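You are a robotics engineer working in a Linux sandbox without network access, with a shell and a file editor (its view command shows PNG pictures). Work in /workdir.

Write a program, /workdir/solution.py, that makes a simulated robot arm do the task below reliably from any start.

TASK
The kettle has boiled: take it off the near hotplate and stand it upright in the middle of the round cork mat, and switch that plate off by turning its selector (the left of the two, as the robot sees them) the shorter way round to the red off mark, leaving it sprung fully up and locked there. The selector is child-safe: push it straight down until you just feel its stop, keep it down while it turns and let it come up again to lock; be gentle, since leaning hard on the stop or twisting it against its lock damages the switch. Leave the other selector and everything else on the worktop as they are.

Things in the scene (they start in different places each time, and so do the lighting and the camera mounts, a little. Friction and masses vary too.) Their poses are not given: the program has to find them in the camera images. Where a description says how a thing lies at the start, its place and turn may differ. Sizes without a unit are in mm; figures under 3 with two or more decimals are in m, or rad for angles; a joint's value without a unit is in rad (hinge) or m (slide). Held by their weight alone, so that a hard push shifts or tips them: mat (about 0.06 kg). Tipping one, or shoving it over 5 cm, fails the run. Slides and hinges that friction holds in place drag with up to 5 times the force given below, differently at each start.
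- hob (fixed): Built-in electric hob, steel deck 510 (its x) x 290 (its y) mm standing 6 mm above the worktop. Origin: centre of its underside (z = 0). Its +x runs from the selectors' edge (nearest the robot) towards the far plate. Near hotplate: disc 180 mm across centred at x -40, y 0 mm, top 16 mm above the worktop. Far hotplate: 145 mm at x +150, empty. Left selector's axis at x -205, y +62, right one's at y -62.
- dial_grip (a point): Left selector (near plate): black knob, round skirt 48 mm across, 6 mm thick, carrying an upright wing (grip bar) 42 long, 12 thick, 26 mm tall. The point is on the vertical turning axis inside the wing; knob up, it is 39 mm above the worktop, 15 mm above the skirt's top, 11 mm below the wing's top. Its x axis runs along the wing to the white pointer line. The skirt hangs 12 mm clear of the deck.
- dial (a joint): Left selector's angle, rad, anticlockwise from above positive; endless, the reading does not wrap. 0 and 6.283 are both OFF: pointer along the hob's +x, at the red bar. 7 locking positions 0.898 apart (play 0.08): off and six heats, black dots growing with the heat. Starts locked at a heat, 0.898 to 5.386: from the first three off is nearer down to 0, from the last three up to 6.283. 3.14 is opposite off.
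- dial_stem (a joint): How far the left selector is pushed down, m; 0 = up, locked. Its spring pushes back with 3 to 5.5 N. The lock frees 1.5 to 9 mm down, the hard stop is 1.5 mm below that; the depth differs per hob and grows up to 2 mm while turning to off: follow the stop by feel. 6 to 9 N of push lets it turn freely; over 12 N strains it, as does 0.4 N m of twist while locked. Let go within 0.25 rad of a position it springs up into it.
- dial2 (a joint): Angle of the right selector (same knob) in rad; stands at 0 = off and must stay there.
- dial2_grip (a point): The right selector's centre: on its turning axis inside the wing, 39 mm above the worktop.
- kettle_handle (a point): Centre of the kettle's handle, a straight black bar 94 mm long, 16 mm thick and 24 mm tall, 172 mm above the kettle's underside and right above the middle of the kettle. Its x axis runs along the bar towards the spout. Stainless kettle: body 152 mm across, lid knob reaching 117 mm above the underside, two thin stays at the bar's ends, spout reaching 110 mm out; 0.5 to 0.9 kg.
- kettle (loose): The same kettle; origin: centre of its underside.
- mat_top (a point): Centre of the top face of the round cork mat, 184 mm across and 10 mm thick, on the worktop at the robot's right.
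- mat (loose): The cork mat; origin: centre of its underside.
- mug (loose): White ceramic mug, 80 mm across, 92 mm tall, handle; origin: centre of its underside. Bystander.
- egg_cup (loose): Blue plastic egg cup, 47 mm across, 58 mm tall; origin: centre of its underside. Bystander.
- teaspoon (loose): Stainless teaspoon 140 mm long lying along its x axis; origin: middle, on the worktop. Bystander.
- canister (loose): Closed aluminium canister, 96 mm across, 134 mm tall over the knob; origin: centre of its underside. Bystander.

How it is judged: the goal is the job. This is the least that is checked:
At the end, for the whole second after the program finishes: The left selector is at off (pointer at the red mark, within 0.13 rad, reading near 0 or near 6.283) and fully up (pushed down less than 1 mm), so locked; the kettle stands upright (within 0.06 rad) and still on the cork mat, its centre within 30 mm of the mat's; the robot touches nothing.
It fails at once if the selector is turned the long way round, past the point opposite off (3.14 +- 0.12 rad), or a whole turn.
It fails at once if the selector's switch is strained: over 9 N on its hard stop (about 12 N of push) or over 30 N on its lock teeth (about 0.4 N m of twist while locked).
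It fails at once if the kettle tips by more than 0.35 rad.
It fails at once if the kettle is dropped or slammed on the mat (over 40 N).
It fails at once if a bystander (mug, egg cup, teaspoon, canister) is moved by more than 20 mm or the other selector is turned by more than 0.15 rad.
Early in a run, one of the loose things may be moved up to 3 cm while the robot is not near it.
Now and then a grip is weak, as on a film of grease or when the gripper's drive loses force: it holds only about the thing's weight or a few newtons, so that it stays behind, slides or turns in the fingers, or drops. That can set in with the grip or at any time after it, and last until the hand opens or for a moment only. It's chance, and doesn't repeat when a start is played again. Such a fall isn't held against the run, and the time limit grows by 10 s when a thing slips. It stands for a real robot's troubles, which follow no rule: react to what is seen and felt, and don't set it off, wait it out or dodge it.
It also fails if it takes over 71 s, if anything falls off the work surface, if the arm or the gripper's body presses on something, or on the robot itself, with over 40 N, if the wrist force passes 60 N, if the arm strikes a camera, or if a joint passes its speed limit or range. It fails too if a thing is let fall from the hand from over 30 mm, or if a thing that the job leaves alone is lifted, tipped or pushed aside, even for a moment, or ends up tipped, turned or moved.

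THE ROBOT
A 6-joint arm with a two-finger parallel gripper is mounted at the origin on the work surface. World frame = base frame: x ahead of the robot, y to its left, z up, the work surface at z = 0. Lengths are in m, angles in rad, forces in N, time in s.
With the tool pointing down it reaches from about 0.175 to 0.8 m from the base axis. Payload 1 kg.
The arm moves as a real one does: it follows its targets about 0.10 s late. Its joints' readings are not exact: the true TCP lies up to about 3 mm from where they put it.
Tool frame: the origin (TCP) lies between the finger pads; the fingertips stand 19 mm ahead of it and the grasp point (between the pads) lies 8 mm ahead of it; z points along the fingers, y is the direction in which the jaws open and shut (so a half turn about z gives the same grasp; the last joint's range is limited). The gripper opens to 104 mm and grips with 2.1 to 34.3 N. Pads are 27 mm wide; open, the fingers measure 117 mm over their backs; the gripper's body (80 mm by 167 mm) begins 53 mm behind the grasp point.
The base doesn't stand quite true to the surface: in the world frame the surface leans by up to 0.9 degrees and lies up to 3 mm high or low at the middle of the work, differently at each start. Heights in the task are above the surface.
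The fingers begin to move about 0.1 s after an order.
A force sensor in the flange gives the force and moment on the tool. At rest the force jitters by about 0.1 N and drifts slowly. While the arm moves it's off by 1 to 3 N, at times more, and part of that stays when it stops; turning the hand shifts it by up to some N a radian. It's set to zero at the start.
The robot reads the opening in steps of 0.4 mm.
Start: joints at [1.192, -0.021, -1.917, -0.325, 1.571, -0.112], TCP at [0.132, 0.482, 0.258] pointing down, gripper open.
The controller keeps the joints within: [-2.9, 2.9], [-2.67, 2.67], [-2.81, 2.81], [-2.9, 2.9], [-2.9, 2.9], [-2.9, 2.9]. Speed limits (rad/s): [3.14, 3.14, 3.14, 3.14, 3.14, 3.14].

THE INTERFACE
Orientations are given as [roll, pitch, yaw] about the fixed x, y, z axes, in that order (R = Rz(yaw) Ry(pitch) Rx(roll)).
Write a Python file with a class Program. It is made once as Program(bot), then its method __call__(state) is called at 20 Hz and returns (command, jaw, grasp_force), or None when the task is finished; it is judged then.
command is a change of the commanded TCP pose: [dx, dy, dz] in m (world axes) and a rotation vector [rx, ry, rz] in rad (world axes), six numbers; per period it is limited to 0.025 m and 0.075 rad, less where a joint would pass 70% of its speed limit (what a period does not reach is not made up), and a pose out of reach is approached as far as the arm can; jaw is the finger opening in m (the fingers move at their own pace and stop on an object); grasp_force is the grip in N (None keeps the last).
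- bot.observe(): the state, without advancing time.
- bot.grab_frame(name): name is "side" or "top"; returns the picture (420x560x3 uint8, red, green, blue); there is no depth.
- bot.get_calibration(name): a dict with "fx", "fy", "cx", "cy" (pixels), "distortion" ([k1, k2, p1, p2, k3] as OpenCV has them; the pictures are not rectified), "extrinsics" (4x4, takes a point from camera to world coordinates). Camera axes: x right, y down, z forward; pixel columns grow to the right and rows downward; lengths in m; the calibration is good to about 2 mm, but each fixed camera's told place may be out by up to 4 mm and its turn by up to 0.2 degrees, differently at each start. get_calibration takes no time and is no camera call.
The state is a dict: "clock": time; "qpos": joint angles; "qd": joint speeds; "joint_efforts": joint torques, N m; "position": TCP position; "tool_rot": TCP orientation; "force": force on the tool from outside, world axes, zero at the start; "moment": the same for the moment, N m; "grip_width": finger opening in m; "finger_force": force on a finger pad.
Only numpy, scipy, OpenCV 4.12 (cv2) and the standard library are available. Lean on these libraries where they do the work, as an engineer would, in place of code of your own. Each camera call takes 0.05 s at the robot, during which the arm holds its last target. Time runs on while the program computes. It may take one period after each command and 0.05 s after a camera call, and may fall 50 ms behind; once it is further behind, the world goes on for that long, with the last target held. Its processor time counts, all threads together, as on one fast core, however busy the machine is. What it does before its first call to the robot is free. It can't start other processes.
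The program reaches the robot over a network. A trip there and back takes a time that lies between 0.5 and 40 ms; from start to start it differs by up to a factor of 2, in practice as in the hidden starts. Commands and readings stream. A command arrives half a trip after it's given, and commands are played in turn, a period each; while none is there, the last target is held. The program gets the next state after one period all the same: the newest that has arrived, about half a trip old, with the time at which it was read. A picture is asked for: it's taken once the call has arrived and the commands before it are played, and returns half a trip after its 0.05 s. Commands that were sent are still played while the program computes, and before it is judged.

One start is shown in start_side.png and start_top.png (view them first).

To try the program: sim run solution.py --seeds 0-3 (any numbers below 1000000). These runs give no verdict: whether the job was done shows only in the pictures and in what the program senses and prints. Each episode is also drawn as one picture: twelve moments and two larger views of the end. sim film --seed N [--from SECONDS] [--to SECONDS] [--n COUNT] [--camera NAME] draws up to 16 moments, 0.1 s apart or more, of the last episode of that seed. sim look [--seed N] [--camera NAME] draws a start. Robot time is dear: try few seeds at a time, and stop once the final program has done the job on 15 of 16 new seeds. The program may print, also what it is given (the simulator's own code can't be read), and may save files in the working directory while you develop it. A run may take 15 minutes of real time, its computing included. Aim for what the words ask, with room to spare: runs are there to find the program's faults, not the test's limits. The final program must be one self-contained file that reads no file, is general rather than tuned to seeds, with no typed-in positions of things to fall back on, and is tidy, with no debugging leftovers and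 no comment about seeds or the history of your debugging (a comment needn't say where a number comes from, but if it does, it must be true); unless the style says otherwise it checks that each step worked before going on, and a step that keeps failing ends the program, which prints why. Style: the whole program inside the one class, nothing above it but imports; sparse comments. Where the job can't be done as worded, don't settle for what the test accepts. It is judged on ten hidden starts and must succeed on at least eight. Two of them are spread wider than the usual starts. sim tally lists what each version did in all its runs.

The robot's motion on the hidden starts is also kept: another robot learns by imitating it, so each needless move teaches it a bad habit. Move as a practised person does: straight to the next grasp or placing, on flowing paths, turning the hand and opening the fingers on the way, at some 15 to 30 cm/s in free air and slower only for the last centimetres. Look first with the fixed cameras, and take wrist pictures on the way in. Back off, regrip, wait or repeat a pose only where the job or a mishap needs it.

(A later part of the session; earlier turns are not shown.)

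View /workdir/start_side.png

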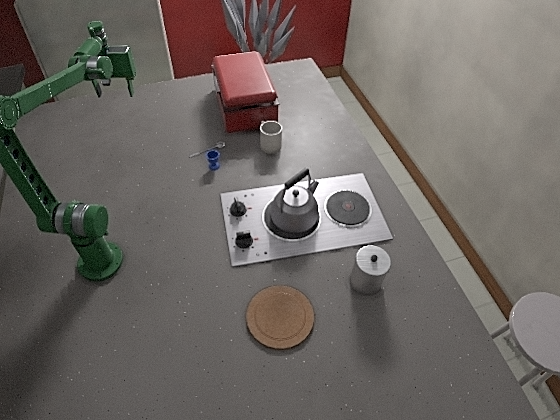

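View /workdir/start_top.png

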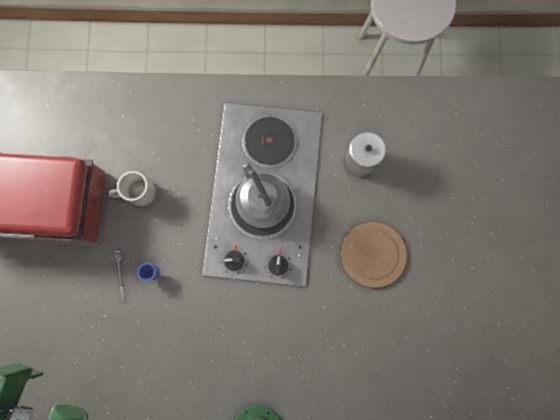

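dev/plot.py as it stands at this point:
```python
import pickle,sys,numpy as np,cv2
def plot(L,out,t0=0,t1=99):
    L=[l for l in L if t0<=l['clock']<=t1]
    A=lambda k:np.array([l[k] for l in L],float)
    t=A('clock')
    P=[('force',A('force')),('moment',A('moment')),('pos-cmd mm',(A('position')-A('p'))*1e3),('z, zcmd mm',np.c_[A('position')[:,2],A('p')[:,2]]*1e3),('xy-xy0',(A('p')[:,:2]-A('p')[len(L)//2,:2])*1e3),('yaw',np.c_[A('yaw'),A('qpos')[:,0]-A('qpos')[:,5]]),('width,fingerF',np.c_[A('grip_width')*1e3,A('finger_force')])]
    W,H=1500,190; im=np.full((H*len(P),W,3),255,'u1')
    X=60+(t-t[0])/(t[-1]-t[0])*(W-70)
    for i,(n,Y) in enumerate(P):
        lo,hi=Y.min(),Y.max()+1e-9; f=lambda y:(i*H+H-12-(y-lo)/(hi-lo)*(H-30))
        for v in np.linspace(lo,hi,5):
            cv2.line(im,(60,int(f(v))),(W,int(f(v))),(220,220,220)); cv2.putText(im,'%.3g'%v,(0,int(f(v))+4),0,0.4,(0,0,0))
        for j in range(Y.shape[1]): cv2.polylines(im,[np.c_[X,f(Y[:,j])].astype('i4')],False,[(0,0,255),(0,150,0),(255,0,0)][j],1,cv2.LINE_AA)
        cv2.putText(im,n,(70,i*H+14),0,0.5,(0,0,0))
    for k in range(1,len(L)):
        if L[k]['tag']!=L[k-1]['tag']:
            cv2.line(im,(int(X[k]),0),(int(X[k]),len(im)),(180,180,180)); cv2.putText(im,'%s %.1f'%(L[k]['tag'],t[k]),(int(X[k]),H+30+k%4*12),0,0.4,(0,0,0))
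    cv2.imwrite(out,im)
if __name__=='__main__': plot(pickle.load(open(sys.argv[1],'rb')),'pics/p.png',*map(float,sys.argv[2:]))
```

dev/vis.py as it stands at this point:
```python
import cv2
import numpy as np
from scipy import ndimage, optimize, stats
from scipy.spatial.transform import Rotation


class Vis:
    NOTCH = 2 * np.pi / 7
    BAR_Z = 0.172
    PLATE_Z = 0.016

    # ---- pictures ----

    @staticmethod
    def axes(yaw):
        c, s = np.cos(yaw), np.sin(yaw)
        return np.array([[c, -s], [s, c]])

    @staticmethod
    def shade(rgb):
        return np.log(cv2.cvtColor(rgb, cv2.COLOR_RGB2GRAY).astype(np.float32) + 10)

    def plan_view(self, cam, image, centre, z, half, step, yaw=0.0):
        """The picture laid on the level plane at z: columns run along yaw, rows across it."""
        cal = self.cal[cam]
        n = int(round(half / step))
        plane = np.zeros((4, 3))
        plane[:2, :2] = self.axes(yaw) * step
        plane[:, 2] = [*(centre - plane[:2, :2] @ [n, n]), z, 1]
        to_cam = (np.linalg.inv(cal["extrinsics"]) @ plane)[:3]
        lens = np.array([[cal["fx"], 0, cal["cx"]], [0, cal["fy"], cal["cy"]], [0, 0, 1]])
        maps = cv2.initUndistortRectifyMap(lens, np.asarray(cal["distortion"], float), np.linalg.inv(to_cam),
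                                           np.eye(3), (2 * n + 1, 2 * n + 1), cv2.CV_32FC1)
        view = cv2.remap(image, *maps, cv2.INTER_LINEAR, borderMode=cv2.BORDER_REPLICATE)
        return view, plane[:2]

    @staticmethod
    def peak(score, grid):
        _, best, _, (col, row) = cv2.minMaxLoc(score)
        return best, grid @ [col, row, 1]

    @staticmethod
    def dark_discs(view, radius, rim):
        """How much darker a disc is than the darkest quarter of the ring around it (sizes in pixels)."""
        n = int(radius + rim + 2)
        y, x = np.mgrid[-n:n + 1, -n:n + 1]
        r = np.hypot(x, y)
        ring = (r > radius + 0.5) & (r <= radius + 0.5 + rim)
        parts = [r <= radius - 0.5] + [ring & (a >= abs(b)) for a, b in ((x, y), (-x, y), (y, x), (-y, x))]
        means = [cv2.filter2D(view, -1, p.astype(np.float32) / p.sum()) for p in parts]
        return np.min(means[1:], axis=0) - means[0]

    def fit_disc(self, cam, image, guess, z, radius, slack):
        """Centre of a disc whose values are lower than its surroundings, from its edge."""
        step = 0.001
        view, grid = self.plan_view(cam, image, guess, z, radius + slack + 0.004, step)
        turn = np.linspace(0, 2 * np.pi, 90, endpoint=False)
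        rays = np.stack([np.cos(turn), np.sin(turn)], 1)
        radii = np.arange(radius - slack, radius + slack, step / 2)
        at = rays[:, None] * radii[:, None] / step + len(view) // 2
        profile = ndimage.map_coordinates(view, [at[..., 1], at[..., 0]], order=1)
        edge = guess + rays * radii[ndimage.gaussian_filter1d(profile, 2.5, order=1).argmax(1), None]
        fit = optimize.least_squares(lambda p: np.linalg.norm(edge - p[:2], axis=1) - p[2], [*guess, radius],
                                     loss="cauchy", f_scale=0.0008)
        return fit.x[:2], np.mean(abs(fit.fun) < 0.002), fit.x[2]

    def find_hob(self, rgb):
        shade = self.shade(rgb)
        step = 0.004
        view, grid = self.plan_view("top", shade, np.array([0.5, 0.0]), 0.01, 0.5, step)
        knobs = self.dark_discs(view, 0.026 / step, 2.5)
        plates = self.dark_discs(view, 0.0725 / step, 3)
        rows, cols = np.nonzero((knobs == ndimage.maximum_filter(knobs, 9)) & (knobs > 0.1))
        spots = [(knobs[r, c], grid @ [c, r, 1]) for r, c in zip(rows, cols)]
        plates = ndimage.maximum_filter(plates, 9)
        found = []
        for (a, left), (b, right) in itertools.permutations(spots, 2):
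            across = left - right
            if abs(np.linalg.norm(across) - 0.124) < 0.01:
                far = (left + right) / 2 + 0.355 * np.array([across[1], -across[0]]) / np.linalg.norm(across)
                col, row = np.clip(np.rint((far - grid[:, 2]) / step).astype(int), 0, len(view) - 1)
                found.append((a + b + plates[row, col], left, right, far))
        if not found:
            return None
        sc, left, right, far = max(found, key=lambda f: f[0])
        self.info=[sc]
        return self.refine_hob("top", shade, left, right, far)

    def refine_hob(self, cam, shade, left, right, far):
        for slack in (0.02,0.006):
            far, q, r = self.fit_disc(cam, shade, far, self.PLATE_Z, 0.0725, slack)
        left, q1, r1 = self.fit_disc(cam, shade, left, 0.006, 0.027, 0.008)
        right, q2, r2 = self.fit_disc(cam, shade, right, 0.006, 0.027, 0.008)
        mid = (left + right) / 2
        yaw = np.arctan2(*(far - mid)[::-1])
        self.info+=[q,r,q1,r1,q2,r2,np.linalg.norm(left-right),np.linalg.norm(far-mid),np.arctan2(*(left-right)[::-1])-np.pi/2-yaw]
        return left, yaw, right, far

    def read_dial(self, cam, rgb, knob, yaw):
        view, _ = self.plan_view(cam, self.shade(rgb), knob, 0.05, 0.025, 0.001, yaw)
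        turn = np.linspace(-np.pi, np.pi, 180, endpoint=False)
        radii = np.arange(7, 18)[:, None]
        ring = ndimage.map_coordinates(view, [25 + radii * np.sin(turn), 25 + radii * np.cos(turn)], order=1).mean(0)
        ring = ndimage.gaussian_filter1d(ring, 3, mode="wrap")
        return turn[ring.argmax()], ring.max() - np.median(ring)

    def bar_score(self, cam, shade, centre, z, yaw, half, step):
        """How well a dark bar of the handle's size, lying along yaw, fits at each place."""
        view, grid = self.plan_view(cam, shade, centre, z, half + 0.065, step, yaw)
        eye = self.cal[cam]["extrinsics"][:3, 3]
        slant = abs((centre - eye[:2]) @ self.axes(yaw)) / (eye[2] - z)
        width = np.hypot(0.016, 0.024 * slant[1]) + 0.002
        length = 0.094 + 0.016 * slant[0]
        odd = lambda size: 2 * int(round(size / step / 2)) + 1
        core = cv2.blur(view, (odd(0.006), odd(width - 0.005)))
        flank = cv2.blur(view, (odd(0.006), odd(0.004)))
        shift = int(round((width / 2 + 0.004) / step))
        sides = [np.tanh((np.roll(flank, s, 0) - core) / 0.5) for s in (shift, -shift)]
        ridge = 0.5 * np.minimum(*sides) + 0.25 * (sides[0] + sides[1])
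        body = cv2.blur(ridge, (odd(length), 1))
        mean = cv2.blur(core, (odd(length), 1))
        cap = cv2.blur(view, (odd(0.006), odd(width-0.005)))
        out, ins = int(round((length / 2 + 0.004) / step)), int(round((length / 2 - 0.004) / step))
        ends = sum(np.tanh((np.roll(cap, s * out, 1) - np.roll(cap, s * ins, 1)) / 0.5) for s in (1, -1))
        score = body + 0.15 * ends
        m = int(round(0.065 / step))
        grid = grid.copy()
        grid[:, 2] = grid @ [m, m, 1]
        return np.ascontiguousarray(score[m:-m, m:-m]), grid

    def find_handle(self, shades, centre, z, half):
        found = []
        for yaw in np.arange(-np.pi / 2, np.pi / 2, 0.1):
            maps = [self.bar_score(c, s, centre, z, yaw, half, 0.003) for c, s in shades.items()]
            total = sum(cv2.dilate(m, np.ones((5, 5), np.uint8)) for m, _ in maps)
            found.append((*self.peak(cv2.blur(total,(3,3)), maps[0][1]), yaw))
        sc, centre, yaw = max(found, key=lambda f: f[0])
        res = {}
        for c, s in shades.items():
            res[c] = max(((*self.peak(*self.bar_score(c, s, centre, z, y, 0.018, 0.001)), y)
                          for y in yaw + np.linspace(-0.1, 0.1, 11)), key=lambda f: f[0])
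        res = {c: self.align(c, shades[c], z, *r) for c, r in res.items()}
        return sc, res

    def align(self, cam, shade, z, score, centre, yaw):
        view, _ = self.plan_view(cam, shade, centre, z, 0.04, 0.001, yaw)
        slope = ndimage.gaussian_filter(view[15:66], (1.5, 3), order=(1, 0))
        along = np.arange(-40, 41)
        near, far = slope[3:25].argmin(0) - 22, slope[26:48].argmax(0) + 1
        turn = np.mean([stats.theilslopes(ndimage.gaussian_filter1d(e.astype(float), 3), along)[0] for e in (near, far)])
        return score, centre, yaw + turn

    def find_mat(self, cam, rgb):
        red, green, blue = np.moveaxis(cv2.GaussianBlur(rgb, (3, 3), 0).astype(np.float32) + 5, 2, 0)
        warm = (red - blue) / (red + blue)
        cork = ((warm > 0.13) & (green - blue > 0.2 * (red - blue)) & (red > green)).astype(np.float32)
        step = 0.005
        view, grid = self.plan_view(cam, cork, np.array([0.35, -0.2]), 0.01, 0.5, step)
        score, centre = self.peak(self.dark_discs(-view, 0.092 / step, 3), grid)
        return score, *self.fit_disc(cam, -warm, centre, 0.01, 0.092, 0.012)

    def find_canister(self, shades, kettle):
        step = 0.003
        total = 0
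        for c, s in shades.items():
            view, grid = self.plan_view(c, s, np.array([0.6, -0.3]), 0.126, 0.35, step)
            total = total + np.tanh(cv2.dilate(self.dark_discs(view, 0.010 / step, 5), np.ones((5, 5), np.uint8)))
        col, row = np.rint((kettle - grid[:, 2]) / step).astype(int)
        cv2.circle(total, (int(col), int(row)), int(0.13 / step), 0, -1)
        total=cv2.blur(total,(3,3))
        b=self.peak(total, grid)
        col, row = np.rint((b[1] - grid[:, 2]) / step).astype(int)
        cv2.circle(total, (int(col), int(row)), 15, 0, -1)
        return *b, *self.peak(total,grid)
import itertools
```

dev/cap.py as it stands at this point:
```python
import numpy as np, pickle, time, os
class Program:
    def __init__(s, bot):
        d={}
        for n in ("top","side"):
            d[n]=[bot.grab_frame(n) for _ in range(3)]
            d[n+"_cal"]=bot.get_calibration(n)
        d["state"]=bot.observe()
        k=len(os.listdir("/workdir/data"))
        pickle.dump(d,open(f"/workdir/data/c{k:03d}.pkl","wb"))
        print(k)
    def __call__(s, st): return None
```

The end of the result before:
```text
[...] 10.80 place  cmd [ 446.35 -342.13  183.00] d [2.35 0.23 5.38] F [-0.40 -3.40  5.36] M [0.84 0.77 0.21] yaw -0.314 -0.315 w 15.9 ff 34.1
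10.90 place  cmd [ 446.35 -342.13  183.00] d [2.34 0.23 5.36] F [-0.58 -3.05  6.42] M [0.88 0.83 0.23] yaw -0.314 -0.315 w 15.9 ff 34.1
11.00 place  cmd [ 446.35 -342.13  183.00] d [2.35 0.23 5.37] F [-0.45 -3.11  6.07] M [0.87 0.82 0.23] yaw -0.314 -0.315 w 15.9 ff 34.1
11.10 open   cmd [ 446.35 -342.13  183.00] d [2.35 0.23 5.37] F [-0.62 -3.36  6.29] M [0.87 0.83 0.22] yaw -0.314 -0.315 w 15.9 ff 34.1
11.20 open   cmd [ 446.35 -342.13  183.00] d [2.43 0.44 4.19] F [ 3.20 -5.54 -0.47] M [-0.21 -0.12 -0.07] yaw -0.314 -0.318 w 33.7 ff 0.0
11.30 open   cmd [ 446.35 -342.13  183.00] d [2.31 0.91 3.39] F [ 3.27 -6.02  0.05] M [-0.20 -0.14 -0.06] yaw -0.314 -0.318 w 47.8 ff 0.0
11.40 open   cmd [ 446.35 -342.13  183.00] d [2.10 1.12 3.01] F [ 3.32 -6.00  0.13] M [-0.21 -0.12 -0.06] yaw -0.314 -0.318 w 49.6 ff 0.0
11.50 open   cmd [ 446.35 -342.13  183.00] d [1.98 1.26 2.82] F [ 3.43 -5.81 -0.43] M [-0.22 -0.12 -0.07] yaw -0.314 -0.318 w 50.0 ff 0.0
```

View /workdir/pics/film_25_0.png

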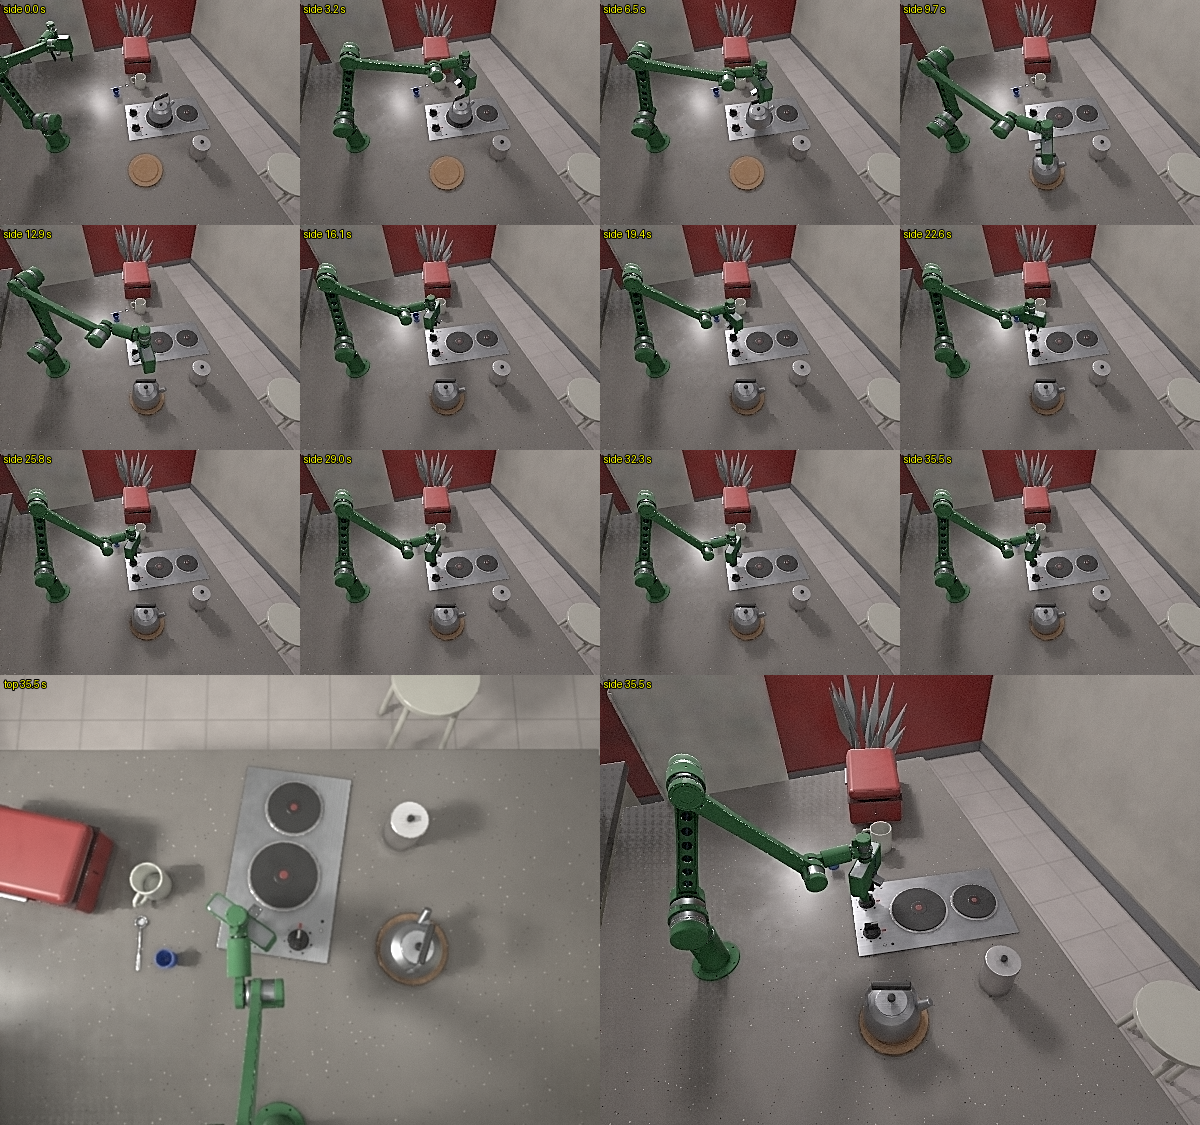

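```bash
cd /workdir; cat > solution.py <<'E'
import itertools

import cv2
import numpy as np
from scipy import ndimage, optimize, stats


class Program:
    """Moves the kettle to the cork mat, then pushes the left selector down and turns it to off."""

    DT = 0.05
    TRIES = 4
    NOTCH = 2 * np.pi / 7
    WRIST_RANGE = 2.87
    PLATE_Z, DECK_Z, MAT_Z, BAR_Z = 0.016, 0.006, 0.010, 0.172
    CLEAR_Z = 0.25  # TCP height at which the fingertips pass over the kettle's handle
    KNOB_Z = 0.051  # TCP height with the pads on the wing and the fingertips clear of the skirt
    PUSH = 7.6

    class Failed(Exception):
        pass

    def __init__(self, bot):
        cv2.setNumThreads(1)
        self.bot = bot
        self.cal = {cam: bot.get_calibration(cam) for cam in ("top", "side")}
        self.state = bot.observe()
        self.pose = np.array([*self.state["position"], self.state["tool_rot"][2]])  # target: x, y, z, yaw
        x, y, _ = self.state["position"]
        self.arm_offset = np.hypot(x, y) * np.sin(np.arctan2(y, x) - self.state["qpos"][0])
        self.jaw, self.grip = 0.104, 10.0
        self.history = []
        self.free_air = []
        self.steps = self.job()

    def __call__(self, state):
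        self.state = state
        self.history.append(np.r_[state["force"], state["moment"][2]])
        if state["finger_force"] < 0.5 and state["grip_width"] > 0.03:
            self.free_air.append((state["tool_rot"][2], complex(*state["force"][:2])))
        try:
            pose = np.array(next(self.steps), float)
        except StopIteration:
            print("Done: kettle on the mat, plate switched off.")
            return None
        except self.Failed as why:
            print("Stopped:", why)
            return None
        dx, dy, dz, turn = pose - self.pose
        self.pose = pose
        return [dx, dy, dz, 0.0, 0.0, turn], self.jaw, self.grip

    # ---- the job ----

    def job(self):
        self.survey()
        for _ in range(self.TRIES + 1):
            if not (yield from self.move_kettle()):
                yield from self.find_kettle_again()
                continue
            yield from self.reach_selector()
            if self.kettle_on_mat():
                break
            if self.handle is None:
                yield from self.find_kettle_again()
        else:
            raise self.Failed("the kettle could not be stood in the middle of the mat")
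        for attempt in range(self.TRIES):
            if attempt:
                yield from self.reach_selector()
            yield from self.turn_selector()
            yield from self.leave_selector()
            if self.dial == 0:
                return
        raise self.Failed("the selector could not be turned to off")

    def survey(self):
        for _ in range(self.TRIES):
            pictures = self.look()
            missing = self.read_scene(pictures)
            if not missing:
                return
        raise self.Failed(f"the {missing} was not found in the pictures")

    def read_scene(self, pictures):
        """Locates everything the job needs; returns the name of what is missing, if anything."""
        shades = {cam: self.shade(rgb) for cam, rgb in pictures.items()}
        hob = self.find_hob(shades["top"])
        if hob is None:
            return "hob"
        self.knob, self.other_knob, self.hob_yaw = hob
        self.plate = self.knob + self.axes(self.hob_yaw) @ [0.165, -0.062]
        self.dial = self.read_dial(shades["top"])
        self.mat = self.find_mat(pictures["top"])
        self.canister = self.find_canister(shades)
        self.locate_kettle(shades, self.plate, 0.07)
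        needed = {"selector's pointer": self.dial, "mat": self.mat, "kettle": self.handle}
        return next((name for name, value in needed.items() if value is None), None)

    # ---- the kettle ----

    def move_kettle(self):
        self.jaw = 0.075
        yaw = self.handle[3] + np.pi * np.round((self.bearing(self.handle[:2]) - self.handle[3]) / np.pi)
        yield from self.follow(self.route([*self.handle[:2], self.handle[2] + 0.002, yaw], self.CLEAR_Z),
                               amend=self.kettle_shift, ticks_left=24)
        grasp = self.pose.copy()
        for _ in range(2):
            empty = self.felt(6)[2]
            yield from self.close(34.0)
            if not 0.011 < self.state["grip_width"] < 0.022:
                return False
            self.refresh_mat()
            lift, across = self.plan_carry()
            yield from self.follow(self.pose + lift)
            if self.carrying(empty):
                break
            yield from self.release(0.05)
            yield from self.follow(self.pose + self.leg(grasp - self.pose, 0.1, 8))
        else:
            return False
        arrived = yield from self.follow(self.pose + across, keep_on=lambda: self.carrying(empty))
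        yield from self.set_down(empty, grasp[2] - 0.035)
        yield from self.release(0.06)
        return arrived

    def carrying(self, empty):
        return empty - self.felt(3)[2] > 2.5 and self.state["grip_width"] > 0.008

    def set_down(self, empty, lowest):
        """Lowers the kettle until the surface takes its weight."""
        while self.pose[2] > lowest and self.state["grip_width"] > 0.008 and empty - self.felt(2)[2] > 2.0:
            yield self.pose - [0, 0, 0.02 * self.DT, 0]

    def plan_carry(self):
        """The lowest, straightest carry that keeps the kettle off the selectors and the canister."""
        start, base = self.pose[:2], self.handle[2] - self.BAR_Z
        way = self.mat - start
        side = np.array([-way[1], way[0]])
        s = np.linspace(0, 1, 30)[:, None]
        options = []
        for bow, turn in itertools.product(np.linspace(-0.24, 0.24, 13), np.linspace(-1.5, 1.5, 13)):
            yaw = self.pose[3] + turn * s
            if abs(self.bearing(self.mat) - yaw[-1, 0]) > self.WRIST_RANGE - 0.2:
                continue
            path = start + way * s + side * bow * 4 * s * (1 - s)
            gap = lambda points, thing: np.linalg.norm(points - thing, axis=1).min()
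            height, squeeze = self.PLATE_Z + 0.025, 0.0
            if min(gap(path, self.knob), gap(path, self.other_knob)) < 0.076 + 0.024 + 0.022:
                height = 0.07
            if self.canister is not None:
                spout = 0.10 * np.hstack([np.cos(yaw), np.sin(yaw)])
                room = min(gap(path, self.canister) - 0.076,
                           *(gap(path + end, self.canister) - 0.015 for end in (spout, -spout))) - 0.048
                squeeze = max(0.0, 0.035 - room)
            options.append((100 * squeeze + 15 * height + abs(bow) + 0.15 * abs(turn), bow, turn, height))
        _, bow, turn, height = min(options)
        s = self.ramp(max(np.linalg.norm(way) / 0.24, abs(turn) / 1.0), 16)[:, None]
        across = np.hstack([way * s + side * bow * 4 * s * (1 - s), 0 * s, turn * s])
        lift = self.leg([0, 0, height - base, 0], 0.15, 9)
        lower = self.leg([0, 0, self.MAT_Z + 0.014 - height, 0], 0.1, 10)
        return lift, self.overlay((0, across), (max(0, len(across) + 3 - len(lower)), lower))

    def locate_kettle(self, shades, near, reach):
        self.handle = self.side_handle = None
        on_plate = np.linalg.norm(near - self.plate) < 0.08
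        z = self.BAR_Z + (self.PLATE_Z if on_plate else self.DECK_Z)
        found = self.find_handle(shades, near, z, reach, np.arange(-np.pi / 2, np.pi / 2, 0.1))
        if found:
            self.handle, self.side_handle = found["top"], found["side"]

    def kettle_shift(self):
        """How far the kettle has moved since it was located; the hand hides it from the top camera by now."""
        x, y, z, yaw = self.side_handle
        found = self.find_handle({"side": self.shade(self.bot.grab_frame("side"))}, np.array([x, y]), z, 0.045,
                                 yaw + np.linspace(-0.4, 0.4, 9))
        if not found or np.linalg.norm(found["side"][:2] - [x, y]) < 0.004:
            return np.zeros(4)
        return found["side"] - self.side_handle

    def refresh_mat(self):
        mat = self.find_mat(self.bot.grab_frame("top"))
        if mat is not None:
            self.mat = mat

    def find_kettle_again(self):
        """Steps aside so that both cameras see where the kettle was left."""
        near = self.left_at
        yield from self.release(0.075)
        aside = self.axes(0.45) @ near * (1 - 0.05 / np.linalg.norm(near))
        yield from self.follow(self.route([*aside, self.CLEAR_Z + 0.03, self.bearing(aside)], self.CLEAR_Z))
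        for reach in (0.1, 0.2):
            shades = {cam: self.shade(rgb) for cam, rgb in self.look().items()}
            self.locate_kettle(shades, near, reach)
            if self.handle is not None:
                return
        raise self.Failed("the kettle is no longer seen standing upright")

    def kettle_on_mat(self):
        pictures = self.look()
        self.locate_kettle({cam: self.shade(rgb) for cam, rgb in pictures.items()}, self.mat, 0.06)
        centre, share = self.fit_disc("top", -self.warmth(pictures["top"]), self.mat, self.MAT_Z, 0.096, 0.012)
        if share > 0.45:
            self.mat = centre
        return self.handle is not None and np.linalg.norm(self.handle[:2] - self.mat) < 0.02

    # ---- the selector ----

    def reach_selector(self):
        """Straddles the wing, with the hand turned so that the wrist has room for the whole turn."""
        middle = self.bearing(self.knob)
        overrun = lambda yaw: max(0.0, abs(yaw - middle) - self.WRIST_RANGE)
        yaw = min((self.hob_yaw + self.dial + k * np.pi for k in range(-2, 3)),
                  key=lambda y: (overrun(y), overrun(y - self.dial), abs(y - self.pose[3])))
        beside_kettle = np.linalg.norm(self.pose[:2] - self.mat) < 0.1
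        path = self.route([*self.knob, self.KNOB_Z, yaw], self.CLEAR_Z if beside_kettle else 0.0)
        yield from self.follow(path[:-20])
        self.jaw = 0.045
        yield from self.follow(path[-20:])

    def turn_selector(self):
        yield from self.follow([self.pose] * 4)
        self.zero_touch()
        sag = self.state["position"][:2] - self.pose[:2]
        yield from self.close(3.0)
        if 0.008 < self.state["grip_width"] < 0.022:
            self.grip = 11.0
            drawn = self.state["position"][:2] - sag - self.pose[:2]
            yield from self.follow(self.pose + self.leg([*drawn, 0, 0], 0.05, 3))
            if (yield from self.press()):
                yield from self.twist()
            yield from self.let_up()
        yield from self.release(0.04)

    def zero_touch(self):
        """Zeroes the sensor and fits the part of its offset that turns with the hand."""
        yaw, force = map(np.array, zip(*self.free_air))
        basis = np.stack([np.exp(1j * yaw), np.ones(len(yaw))], 1)
        self.turning_offset = np.linalg.lstsq(basis, force, rcond=None)[0][0]
        self.zero, self.zero_yaw = self.felt(5), self.state["tool_rot"][2]

    def touch(self, count=2):
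        """Contact force (x, y, z) and twist on the hand."""
        drift = self.turning_offset * (np.exp(1j * self.state["tool_rot"][2]) - np.exp(1j * self.zero_yaw))
        return self.felt(count) - self.zero - [drift.real, drift.imag, 0, 0]

    def comply(self, sink, turn=0.0):
        """The next target: down by sink, round by turn, and giving way to sideways force."""
        give = np.clip(0.00005 * self.touch()[:2], -0.0005, 0.0005)
        return self.pose + [*give, -sink, turn]

    def hold_push(self):
        return np.clip(0.00005 * (self.PUSH - self.touch()[2]), -0.0004, 0.0002)

    def press(self):
        """Pushes down against the spring until the stop is felt."""
        steady = 0
        for _ in range(160):
            push = self.touch(1)[2]
            steady = steady + 1 if push > self.PUSH - 0.8 else 0
            if steady >= 4:
                return True
            if self.pose[2] < self.KNOB_Z - 0.03:
                break
            yield self.comply(0.00025 if push < 6.0 else self.hold_push())
        return False

    def twist(self):
        """Turns to off while following the stop; gives up if the knob resists or turns in the fingers."""
        middle = self.bearing(self.knob)
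        goal = np.clip(self.pose[3] - self.dial, middle - self.WRIST_RANGE, middle + self.WRIST_RANGE)
        start, way = self.pose[3], np.sign(goal - self.pose[3])
        width, rate, held_up = self.state["grip_width"], 0.0, 0
        while abs(goal - self.pose[3]) > 1e-4 and held_up < 25:
            _, _, push, moment = self.touch()
            left, done = abs(goal - self.pose[3]), abs(self.pose[3] - start)
            resists = abs(moment) > 0.18 or self.state["grip_width"] > width + 0.003
            wanted = min(1.1, 0.2 + 3 * done, np.sqrt(3 * left)) * np.clip((push - 5.0) / 1.5, 0, 1)
            rate = 0.0 if resists else np.clip(wanted, rate - 0.3, rate + 0.15)
            held_up = held_up + 1 if rate < 0.05 else max(0, held_up - 1)
            yield self.comply(self.hold_push(), way * min(left, rate * self.DT))
        for _ in range(3):
            yield self.comply(self.hold_push())

    def let_up(self):
        """Rises with the knob until its spring no longer pushes."""
        while self.pose[2] < self.KNOB_Z + 0.003 and self.touch(1)[2] > 1.2:
            yield self.comply(-0.0005)

    def leave_selector(self):
        """Withdraws out of the top camera's way and reads the pointer."""
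        away = self.knob + self.axes(self.bearing(self.knob)) @ [-0.13, 0.02]
        yield from self.follow(self.route([*away, 0.13, self.pose[3]], 0.13))
        for _ in range(self.TRIES):
            self.dial = self.read_dial(self.shade(self.bot.grab_frame("top")))
            if self.dial is not None:
                return
        raise self.Failed("the selector's pointer cannot be seen")

    # ---- motion and touch ----

    def felt(self, count):
        return np.mean(self.history[-count:], axis=0)

    def bearing(self, xy):
        """The hand's yaw at xy with the last joint in the middle of its range."""
        return np.arctan2(xy[1], xy[0]) - np.arcsin(self.arm_offset / np.linalg.norm(xy))

    def close(self, force):
        self.jaw, self.grip = 0.0, force
        widths = []
        while len(widths) < 30:
            yield self.pose
            widths.append(self.state["grip_width"])
            if len(widths) > 4 and widths[-1] < 0.022 and widths[-2] - widths[-1] < 0.0006:
                break
        self.left_at = self.pose[:2].copy()

    def release(self, opening):
        self.jaw = opening
        self.left_at = self.pose[:2].copy()
        for _ in range(15):
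            if self.state["grip_width"] > 0.028:
                return
            yield self.pose
        raise self.Failed("the gripper does not open")

    def ramp(self, seconds, soft):
        """Progress from 0 to 1, tick by tick: steady for that long, eased in and out over soft ticks."""
        speed = np.convolve(np.ones(max(1, int(np.ceil(seconds / self.DT)))), np.hanning(soft + 2)[1:-1])
        return np.cumsum(speed) / speed.sum()

    def leg(self, change, speed, soft):
        seconds = max(np.linalg.norm(change[:3]) / speed, abs(change[3]) / 1.35)
        return np.outer(self.ramp(seconds, soft), change)

    @staticmethod
    def overlay(*legs):
        """Adds up legs that start at different ticks into one flowing path."""
        end = max(start + len(leg) for start, leg in legs)
        return sum(np.pad(np.vstack([np.zeros(4), leg]), ((start, end - start - len(leg)), (0, 0)), "edge")[1:]
                   for start, leg in legs)

    def route(self, goal, over):
        """Up to the height over, across and down to the goal, with the corners rounded."""
        dx, dy, _, turn = goal - self.pose
        top = max(over, self.pose[2], goal[2])
        rise = self.leg([0, 0, top - self.pose[2], 0], 0.2, 12)
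        across = self.leg([dx, dy, 0, turn], 0.28, 14)
        fall = self.leg([0, 0, goal[2] - top, 0], 0.2, 14)
        start = max(9, len(rise) - 10) if top - self.pose[2] > 0.005 else 0
        legs = [(0, rise), (start, across)]
        if top - goal[2] > 1e-4:
            legs.append((max(start, start + len(across) + 9 - len(fall)), fall))
        return self.pose + self.overlay(*legs)

    def follow(self, path, keep_on=None, amend=None, ticks_left=0):
        """Plays a path; amend may shift its end on the way, keep_on may cut it short."""
        path = np.array(path)
        for tick in range(len(path)):
            if keep_on and not keep_on():
                return False
            if amend and tick == max(0, len(path) - ticks_left):
                path[tick:] += np.outer(np.pad(self.ramp(0.15, 12), (0, ticks_left), "edge")[:len(path) - tick], amend())
            yield path[tick]
        return True

    # ---- vision ----

    def look(self):
        return {cam: self.bot.grab_frame(cam) for cam in self.cal}

    @staticmethod
    def axes(yaw):
        c, s = np.cos(yaw), np.sin(yaw)
        return np.array([[c, -s], [s, c]])

    @staticmethod
    def shade(rgb):
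        return np.log(cv2.cvtColor(rgb, cv2.COLOR_RGB2GRAY).astype(np.float32) + 10)

    @staticmethod
    def warmth(rgb):
        """Redness over blueness, kept only for orange-brown hues."""
        red, green, blue = cv2.split(cv2.GaussianBlur(rgb, (3, 3), 0).astype(np.float32) + 5)
        return np.where(green - blue > 0.2 * (red - blue), (red - blue) / (red + blue), 0).astype(np.float32)

    def plan_view(self, cam, image, centre, z, half, step, yaw=0.0):
        """The picture laid on the level plane at z, columns along yaw, and the map from its pixels to x, y."""
        cal = self.cal[cam]
        n = int(round(half / step))
        plane = np.zeros((4, 3))
        plane[:2, :2] = self.axes(yaw) * step
        plane[:, 2] = [*(centre - plane[:2, :2] @ [n, n]), z, 1]
        to_cam = (np.linalg.inv(cal["extrinsics"]) @ plane)[:3]
        lens = np.array([[cal["fx"], 0, cal["cx"]], [0, cal["fy"], cal["cy"]], [0, 0, 1]])
        maps = cv2.initUndistortRectifyMap(lens, np.asarray(cal["distortion"], float), np.linalg.inv(to_cam),
                                           np.eye(3), (2 * n + 1, 2 * n + 1), cv2.CV_32FC1)
        return cv2.remap(image, *maps, cv2.INTER_LINEAR, borderMode=cv2.BORDER_REPLICATE), plane[:2]

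    @staticmethod
    def peak(score, grid):
        _, best, _, (col, row) = cv2.minMaxLoc(score)
        return best, grid @ [col, row, 1]

    @staticmethod
    def dark_discs(view, radius, rim):
        """How much darker a disc is than the darkest quarter of the ring around it; sizes in pixels."""
        n = int(radius + rim + 2)
        y, x = np.mgrid[-n:n + 1, -n:n + 1]
        r = np.hypot(x, y)
        ring = (r > radius + 0.5) & (r <= radius + 0.5 + rim)
        parts = [r <= radius - 0.5] + [ring & (a >= abs(b)) for a, b in ((x, y), (-x, y), (y, x), (-y, x))]
        means = [cv2.filter2D(view, -1, part.astype(np.float32) / part.sum()) for part in parts]
        return np.min(means[1:], axis=0) - means[0]

    def fit_disc(self, cam, image, guess, z, radius, slack):
        """Centre of a dark disc from its edge, and the share of the edge that fits."""
        step = 0.001
        view, _ = self.plan_view(cam, image, guess, z, radius + slack + 0.004, step)
        turn = np.linspace(0, 2 * np.pi, 90, endpoint=False)
        rays = np.stack([np.cos(turn), np.sin(turn)], 1)
        radii = np.arange(radius - slack, radius + slack, step / 2)
        at = rays[:, None] * radii[:, None] / step + len(view) // 2
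        profile = ndimage.map_coordinates(view, [at[..., 1], at[..., 0]], order=1)
        edge = guess + rays * radii[ndimage.gaussian_filter1d(profile, 2.5, order=1).argmax(1), None]
        fit = optimize.least_squares(lambda p: np.linalg.norm(edge - p[:2], axis=1) - p[2], [*guess, radius],
                                     loss="cauchy", f_scale=0.0008)
        return fit.x[:2], np.mean(abs(fit.fun) < 0.002)

    def find_hob(self, shade):
        """Both selectors and the hob's yaw, from the pattern of two dark knobs and the far plate."""
        step = 0.004
        view, grid = self.plan_view("top", shade, np.array([0.5, 0.0]), 0.01, 0.55, step)
        knobs = self.dark_discs(view, 0.026 / step, 2.5)
        plates = ndimage.maximum_filter(self.dark_discs(view, 0.0725 / step, 3), 9)
        rows, cols = np.nonzero((knobs == ndimage.maximum_filter(knobs, 9)) & (knobs > 0.1))
        spots = [(knobs[r, c], grid @ [c, r, 1]) for r, c in zip(rows, cols)]
        found = []
        for (a, left), (b, right) in itertools.permutations(spots, 2):
            across = left - right
            if abs(np.linalg.norm(across) - 0.124) < 0.01:
                far = (left + right) / 2 + 0.355 * np.array([across[1], -across[0]]) / np.linalg.norm(across)
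                col, row = np.clip(np.rint((far - grid[:, 2]) / step).astype(int), 0, len(view) - 1)
                found.append((a + b + plates[row, col], left, right, far))
        if not found:
            return None
        _, left, right, far = max(found, key=lambda f: f[0])
        # Each knob stands over a slightly wider dark disc on the deck.
        left, right = (self.fit_disc("top", shade, p, self.DECK_Z, 0.027, 0.008)[0] for p in (left, right))
        yaw = np.arctan2(*(left - right)[::-1]) - np.pi / 2
        middle = (left + right) / 2
        far, share = self.fit_disc("top", shade, middle + self.axes(yaw) @ [0.355, 0], self.PLATE_Z, 0.0725, 0.01)
        if abs(np.linalg.norm(left - right) - 0.124) > 0.005:
            return None
        return left, right, np.arctan2(*(far - middle)[::-1]) if share > 0.6 else yaw

    def read_dial(self, shade):
        """The pointer's angle from off, -pi to pi, taken as the locking position if it is near one."""
        view, _ = self.plan_view("top", shade, self.knob, 0.05, 0.025, 0.001, self.hob_yaw)
        turn = np.linspace(-np.pi, np.pi, 180, endpoint=False)
        radii = np.arange(7, 18)[:, None]
        ring = ndimage.map_coordinates(view, [25 + radii * np.sin(turn), 25 + radii * np.cos(turn)], order=1)
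        ring = ndimage.gaussian_filter1d(ring.mean(0), 3, mode="wrap")
        if ring.max() - np.median(ring) < 0.35:
            return None
        angle = turn[ring.argmax()]
        notch = np.clip(np.round(angle / self.NOTCH), -3, 3) * self.NOTCH
        return notch if abs(angle - notch) < 0.25 else angle

    def find_mat(self, rgb):
        step = 0.005
        warmth = self.warmth(rgb)
        view, grid = self.plan_view("top", (warmth > 0.13).astype(np.float32), np.array([0.35, -0.25]),
                                    self.MAT_Z, 0.5, step)
        score, centre = self.peak(self.dark_discs(-view, 0.096 / step, 3), grid)
        centre, share = self.fit_disc("top", -warmth, centre, self.MAT_Z, 0.096, 0.012)
        return centre if score > 0.4 and share > 0.6 else None

    def find_canister(self, shades):
        """The black lid knob that both cameras see at the canister's height, to the right of the hob."""
        step, total = 0.003, 0
        for cam, shade in shades.items():
            view, grid = self.plan_view(cam, shade, self.plate + self.axes(self.hob_yaw) @ [0, -0.43], 0.126,
                                        0.3, step, self.hob_yaw)
            total = total + np.tanh(cv2.dilate(self.dark_discs(view, 0.01 / step, 5), np.ones((5, 5), np.uint8)))
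        score, centre = self.peak(cv2.blur(total, (3, 3)), grid)
        return centre if score > 0.7 else None

    def bar_score(self, cam, shade, centre, z, yaw, half, step):
        """How well a dark bar of the handle's size, lying along yaw, fits at each place."""
        cells = lambda size: int(round(size / step))
        odd = lambda size: 2 * cells(size / 2) + 1
        margin = cells(0.065)
        view, grid = self.plan_view(cam, shade, centre, z, (cells(half) + margin) * step, step, yaw)
        eye = self.cal[cam]["extrinsics"][:3, 3]
        slant = abs((centre - eye[:2]) @ self.axes(yaw)) / (eye[2] - z)
        length, width = 0.094 + 0.016 * slant[0], np.hypot(0.016, 0.024 * slant[1]) + 0.002
        core = cv2.blur(view, (odd(0.006), odd(width - 0.005)))
        flank = cv2.blur(view, (odd(0.006), odd(0.004)))
        a, b = (np.tanh(2 * (np.roll(flank, s * cells(width / 2 + 0.004), 0) - core)) for s in (1, -1))
        sides = cv2.blur(0.5 * np.minimum(a, b) + 0.25 * (a + b), (odd(length), 1))
        ends = sum(np.tanh(2 * (np.roll(core, s * cells(length / 2 + 0.004), 1)
                                - np.roll(core, s * cells(length / 2 - 0.004), 1))) for s in (1, -1))
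        grid[:, 2] = grid @ [margin, margin, 1]
        return (sides + 0.15 * ends)[margin:-margin, margin:-margin], grid

    def bar_skew(self, cam, shade, centre, z, yaw):
        """Angle of the bar's long edges against yaw."""
        view, _ = self.plan_view(cam, shade, centre, z, 0.04, 0.001, yaw)
        slope = ndimage.gaussian_filter(view, (1.5, 3), order=(1, 0))
        edges = (slope[18:40].argmin(0), slope[41:63].argmax(0))
        return np.mean([stats.theilslopes(ndimage.gaussian_filter1d(e.astype(float), 3))[0] for e in edges])

    def find_handle(self, shades, near, z, reach, yaws):
        """The handle's x, y, z and yaw as each camera sees it, or None."""
        found = []
        for yaw in yaws:
            maps = [self.bar_score(cam, shade, near, z, yaw, reach, 0.003) for cam, shade in shades.items()]
            mean = sum(cv2.dilate(score, np.ones((7, 5), np.uint8)) for score, _ in maps) / len(maps)
            found.append((*self.peak(cv2.blur(mean, (3, 3)), maps[0][1]), yaw))
        score, centre, yaw = max(found, key=lambda f: f[0])
        if score < 0.5:
            return None
        poses = {}
        for cam, shade in shades.items():
            _, xy, turn = max(((*self.peak(*self.bar_score(cam, shade, centre, z, y, 0.018, 0.001)), y)
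                               for y in yaw + np.linspace(-0.1, 0.1, 5)), key=lambda f: f[0])
            poses[cam] = np.array([*xy, z, turn + self.bar_skew(cam, shade, xy, z, turn)])
        return poses
E
cat > dev/mk.sh <<'E'
#!/bin/bash
# instrumented copy of the solution: same behaviour, plus a log
cd /workdir; mkdir -p logs
sed 's/^class Program:/class Base:/' solution.py > dev/inst.py
cat >> dev/inst.py <<'P'

import pickle, os
class Program(Base):
    def __init__(s,bot):
        s.log=[]; s.frames=[]; s.notes=[]
        super().__init__(bot)
        outer=s
        class B:
            def grab_frame(b,n):
                f=bot.grab_frame(n); outer.frames.append((outer.state['clock'],n,f)); return f
        s.bot=B()
        HOOK
    def __call__(s,st):
        g=s.steps; names=[]
        while g is not None and hasattr(g,'gi_code'): names.append(g.gi_code.co_name); g=g.gi_yieldfrom
        names=[n for n in names if n!='follow']
        e=dict(st,p=s.pose[:3].copy(),yaw=s.pose[3],tag=names[-1],jaw=s.jaw)
        if hasattr(s,'zero') and 'turn_selector' in names: e['touch']=s.touch(1)
        s.log.append(e)
        r=super().__call__(st)
        if r is None:
            k=len(os.listdir('/workdir/logs'))//2
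            pickle.dump(s.log,open('/workdir/logs/l%d.pkl'%k,'wb')); pickle.dump((s.cal,s.frames),open('/workdir/logs/f%d.pkl'%k,'wb'))
            T=np.array([l['touch'] for l in s.log if 'touch' in l and l['tag'] in('press','twist','let_up')]+[np.zeros(4)])
            W=np.array([l['touch'][2] for l in s.log if l['tag']=='twist'] or [0])
            print('log',k,'maxpush %.1f twistpush %.1f..%.1f maxM %.2f maxlat %.1f q6 %.2f'%(T[:,2].max(),W.min(),W.max(),abs(T[:,3]).max(),np.hypot(T[:,0],T[:,1]).max(),max(abs(l['qpos'][5]) for l in s.log)),*s.notes)
        return r
    def read_dial(s,sh):
        r=super().read_dial(sh); s.notes.append('dial=%s'%(None if r is None else round(r/s.NOTCH,2))); return r
    def kettle_shift(s):
        r=super().kettle_shift()
        if r.any(): s.notes.append('shift=%s'%np.round(r,3))
        return r
    def refresh_mat(s):
        m=s.mat.copy(); super().refresh_mat()
        if s.mat is not None and np.linalg.norm(m-s.mat)>0.003 : s.notes.append('matmoved=%s'%np.round(s.mat-m,3))
    def kettle_on_mat(s):
        m=s.mat.copy(); r=super().kettle_on_mat(); s.notes.append('onmat=%s off=%s dm=%s'%(r,None if s.handle is None else np.round((s.handle[:2]-s.mat)*1e3),np.round((s.mat-m)*1e3))); return r
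    def find_kettle_again(s):
        s.notes.append('AGAIN@%.1f'%s.state['clock']); yield from super().find_kettle_again()
P
sed -i "s/        HOOK/        ${1:-pass}/" dev/inst.py
E
chmod +x dev/mk.sh; dev/mk.sh; sim run dev/inst.py --seeds 0-1; python3 dev/plot.py logs/l0.pkl
```

View /workdir/pics/p.png

```text
seed 0: ran (22.66 s, 0.05 s of it while the program computed)
  peaks (forces smoothed over 0.04 s; joint_speed as a share of its limit): {'wrist_N': 10.5, 'joint_speed': 0.35}
  printed:
    Done: kettle on the mat, plate switched off.
    log 1 maxpush 10.1 twistpush 3.5..10.1 maxM 0.05 maxlat 5.3 q6 2.51 dial=3.0 matmoved=[ 0.003 -0.017] onmat=True off=[-2. -7.] dm=[0. 0.] dial=0.0
seed 1: ran (21.71 s, 0.05 s of it while the program computed)
  peaks (forces smoothed over 0.04 s; joint_speed as a share of its limit): {'wrist_N': 9.61, 'joint_speed': 0.33}
  printed:
    Done: kettle on the mat, plate switched off.
    log 0 maxpush 8.2 twistpush 5.0..7.9 maxM 0.03 maxlat 5.0 q6 1.26 dial=1.0 shift=[-0.005 -0.003  0.    -0.008] matmoved=[ 0.023 -0.01 ] onmat=True off=[4. 5.] dm=[1. 0.] dial=-0.0
seed 0 drawn, picture: /workdir/pics/film_27_0.png
seed 1 drawn, picture: /workdir/pics/film_27_1.png
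2 run
```

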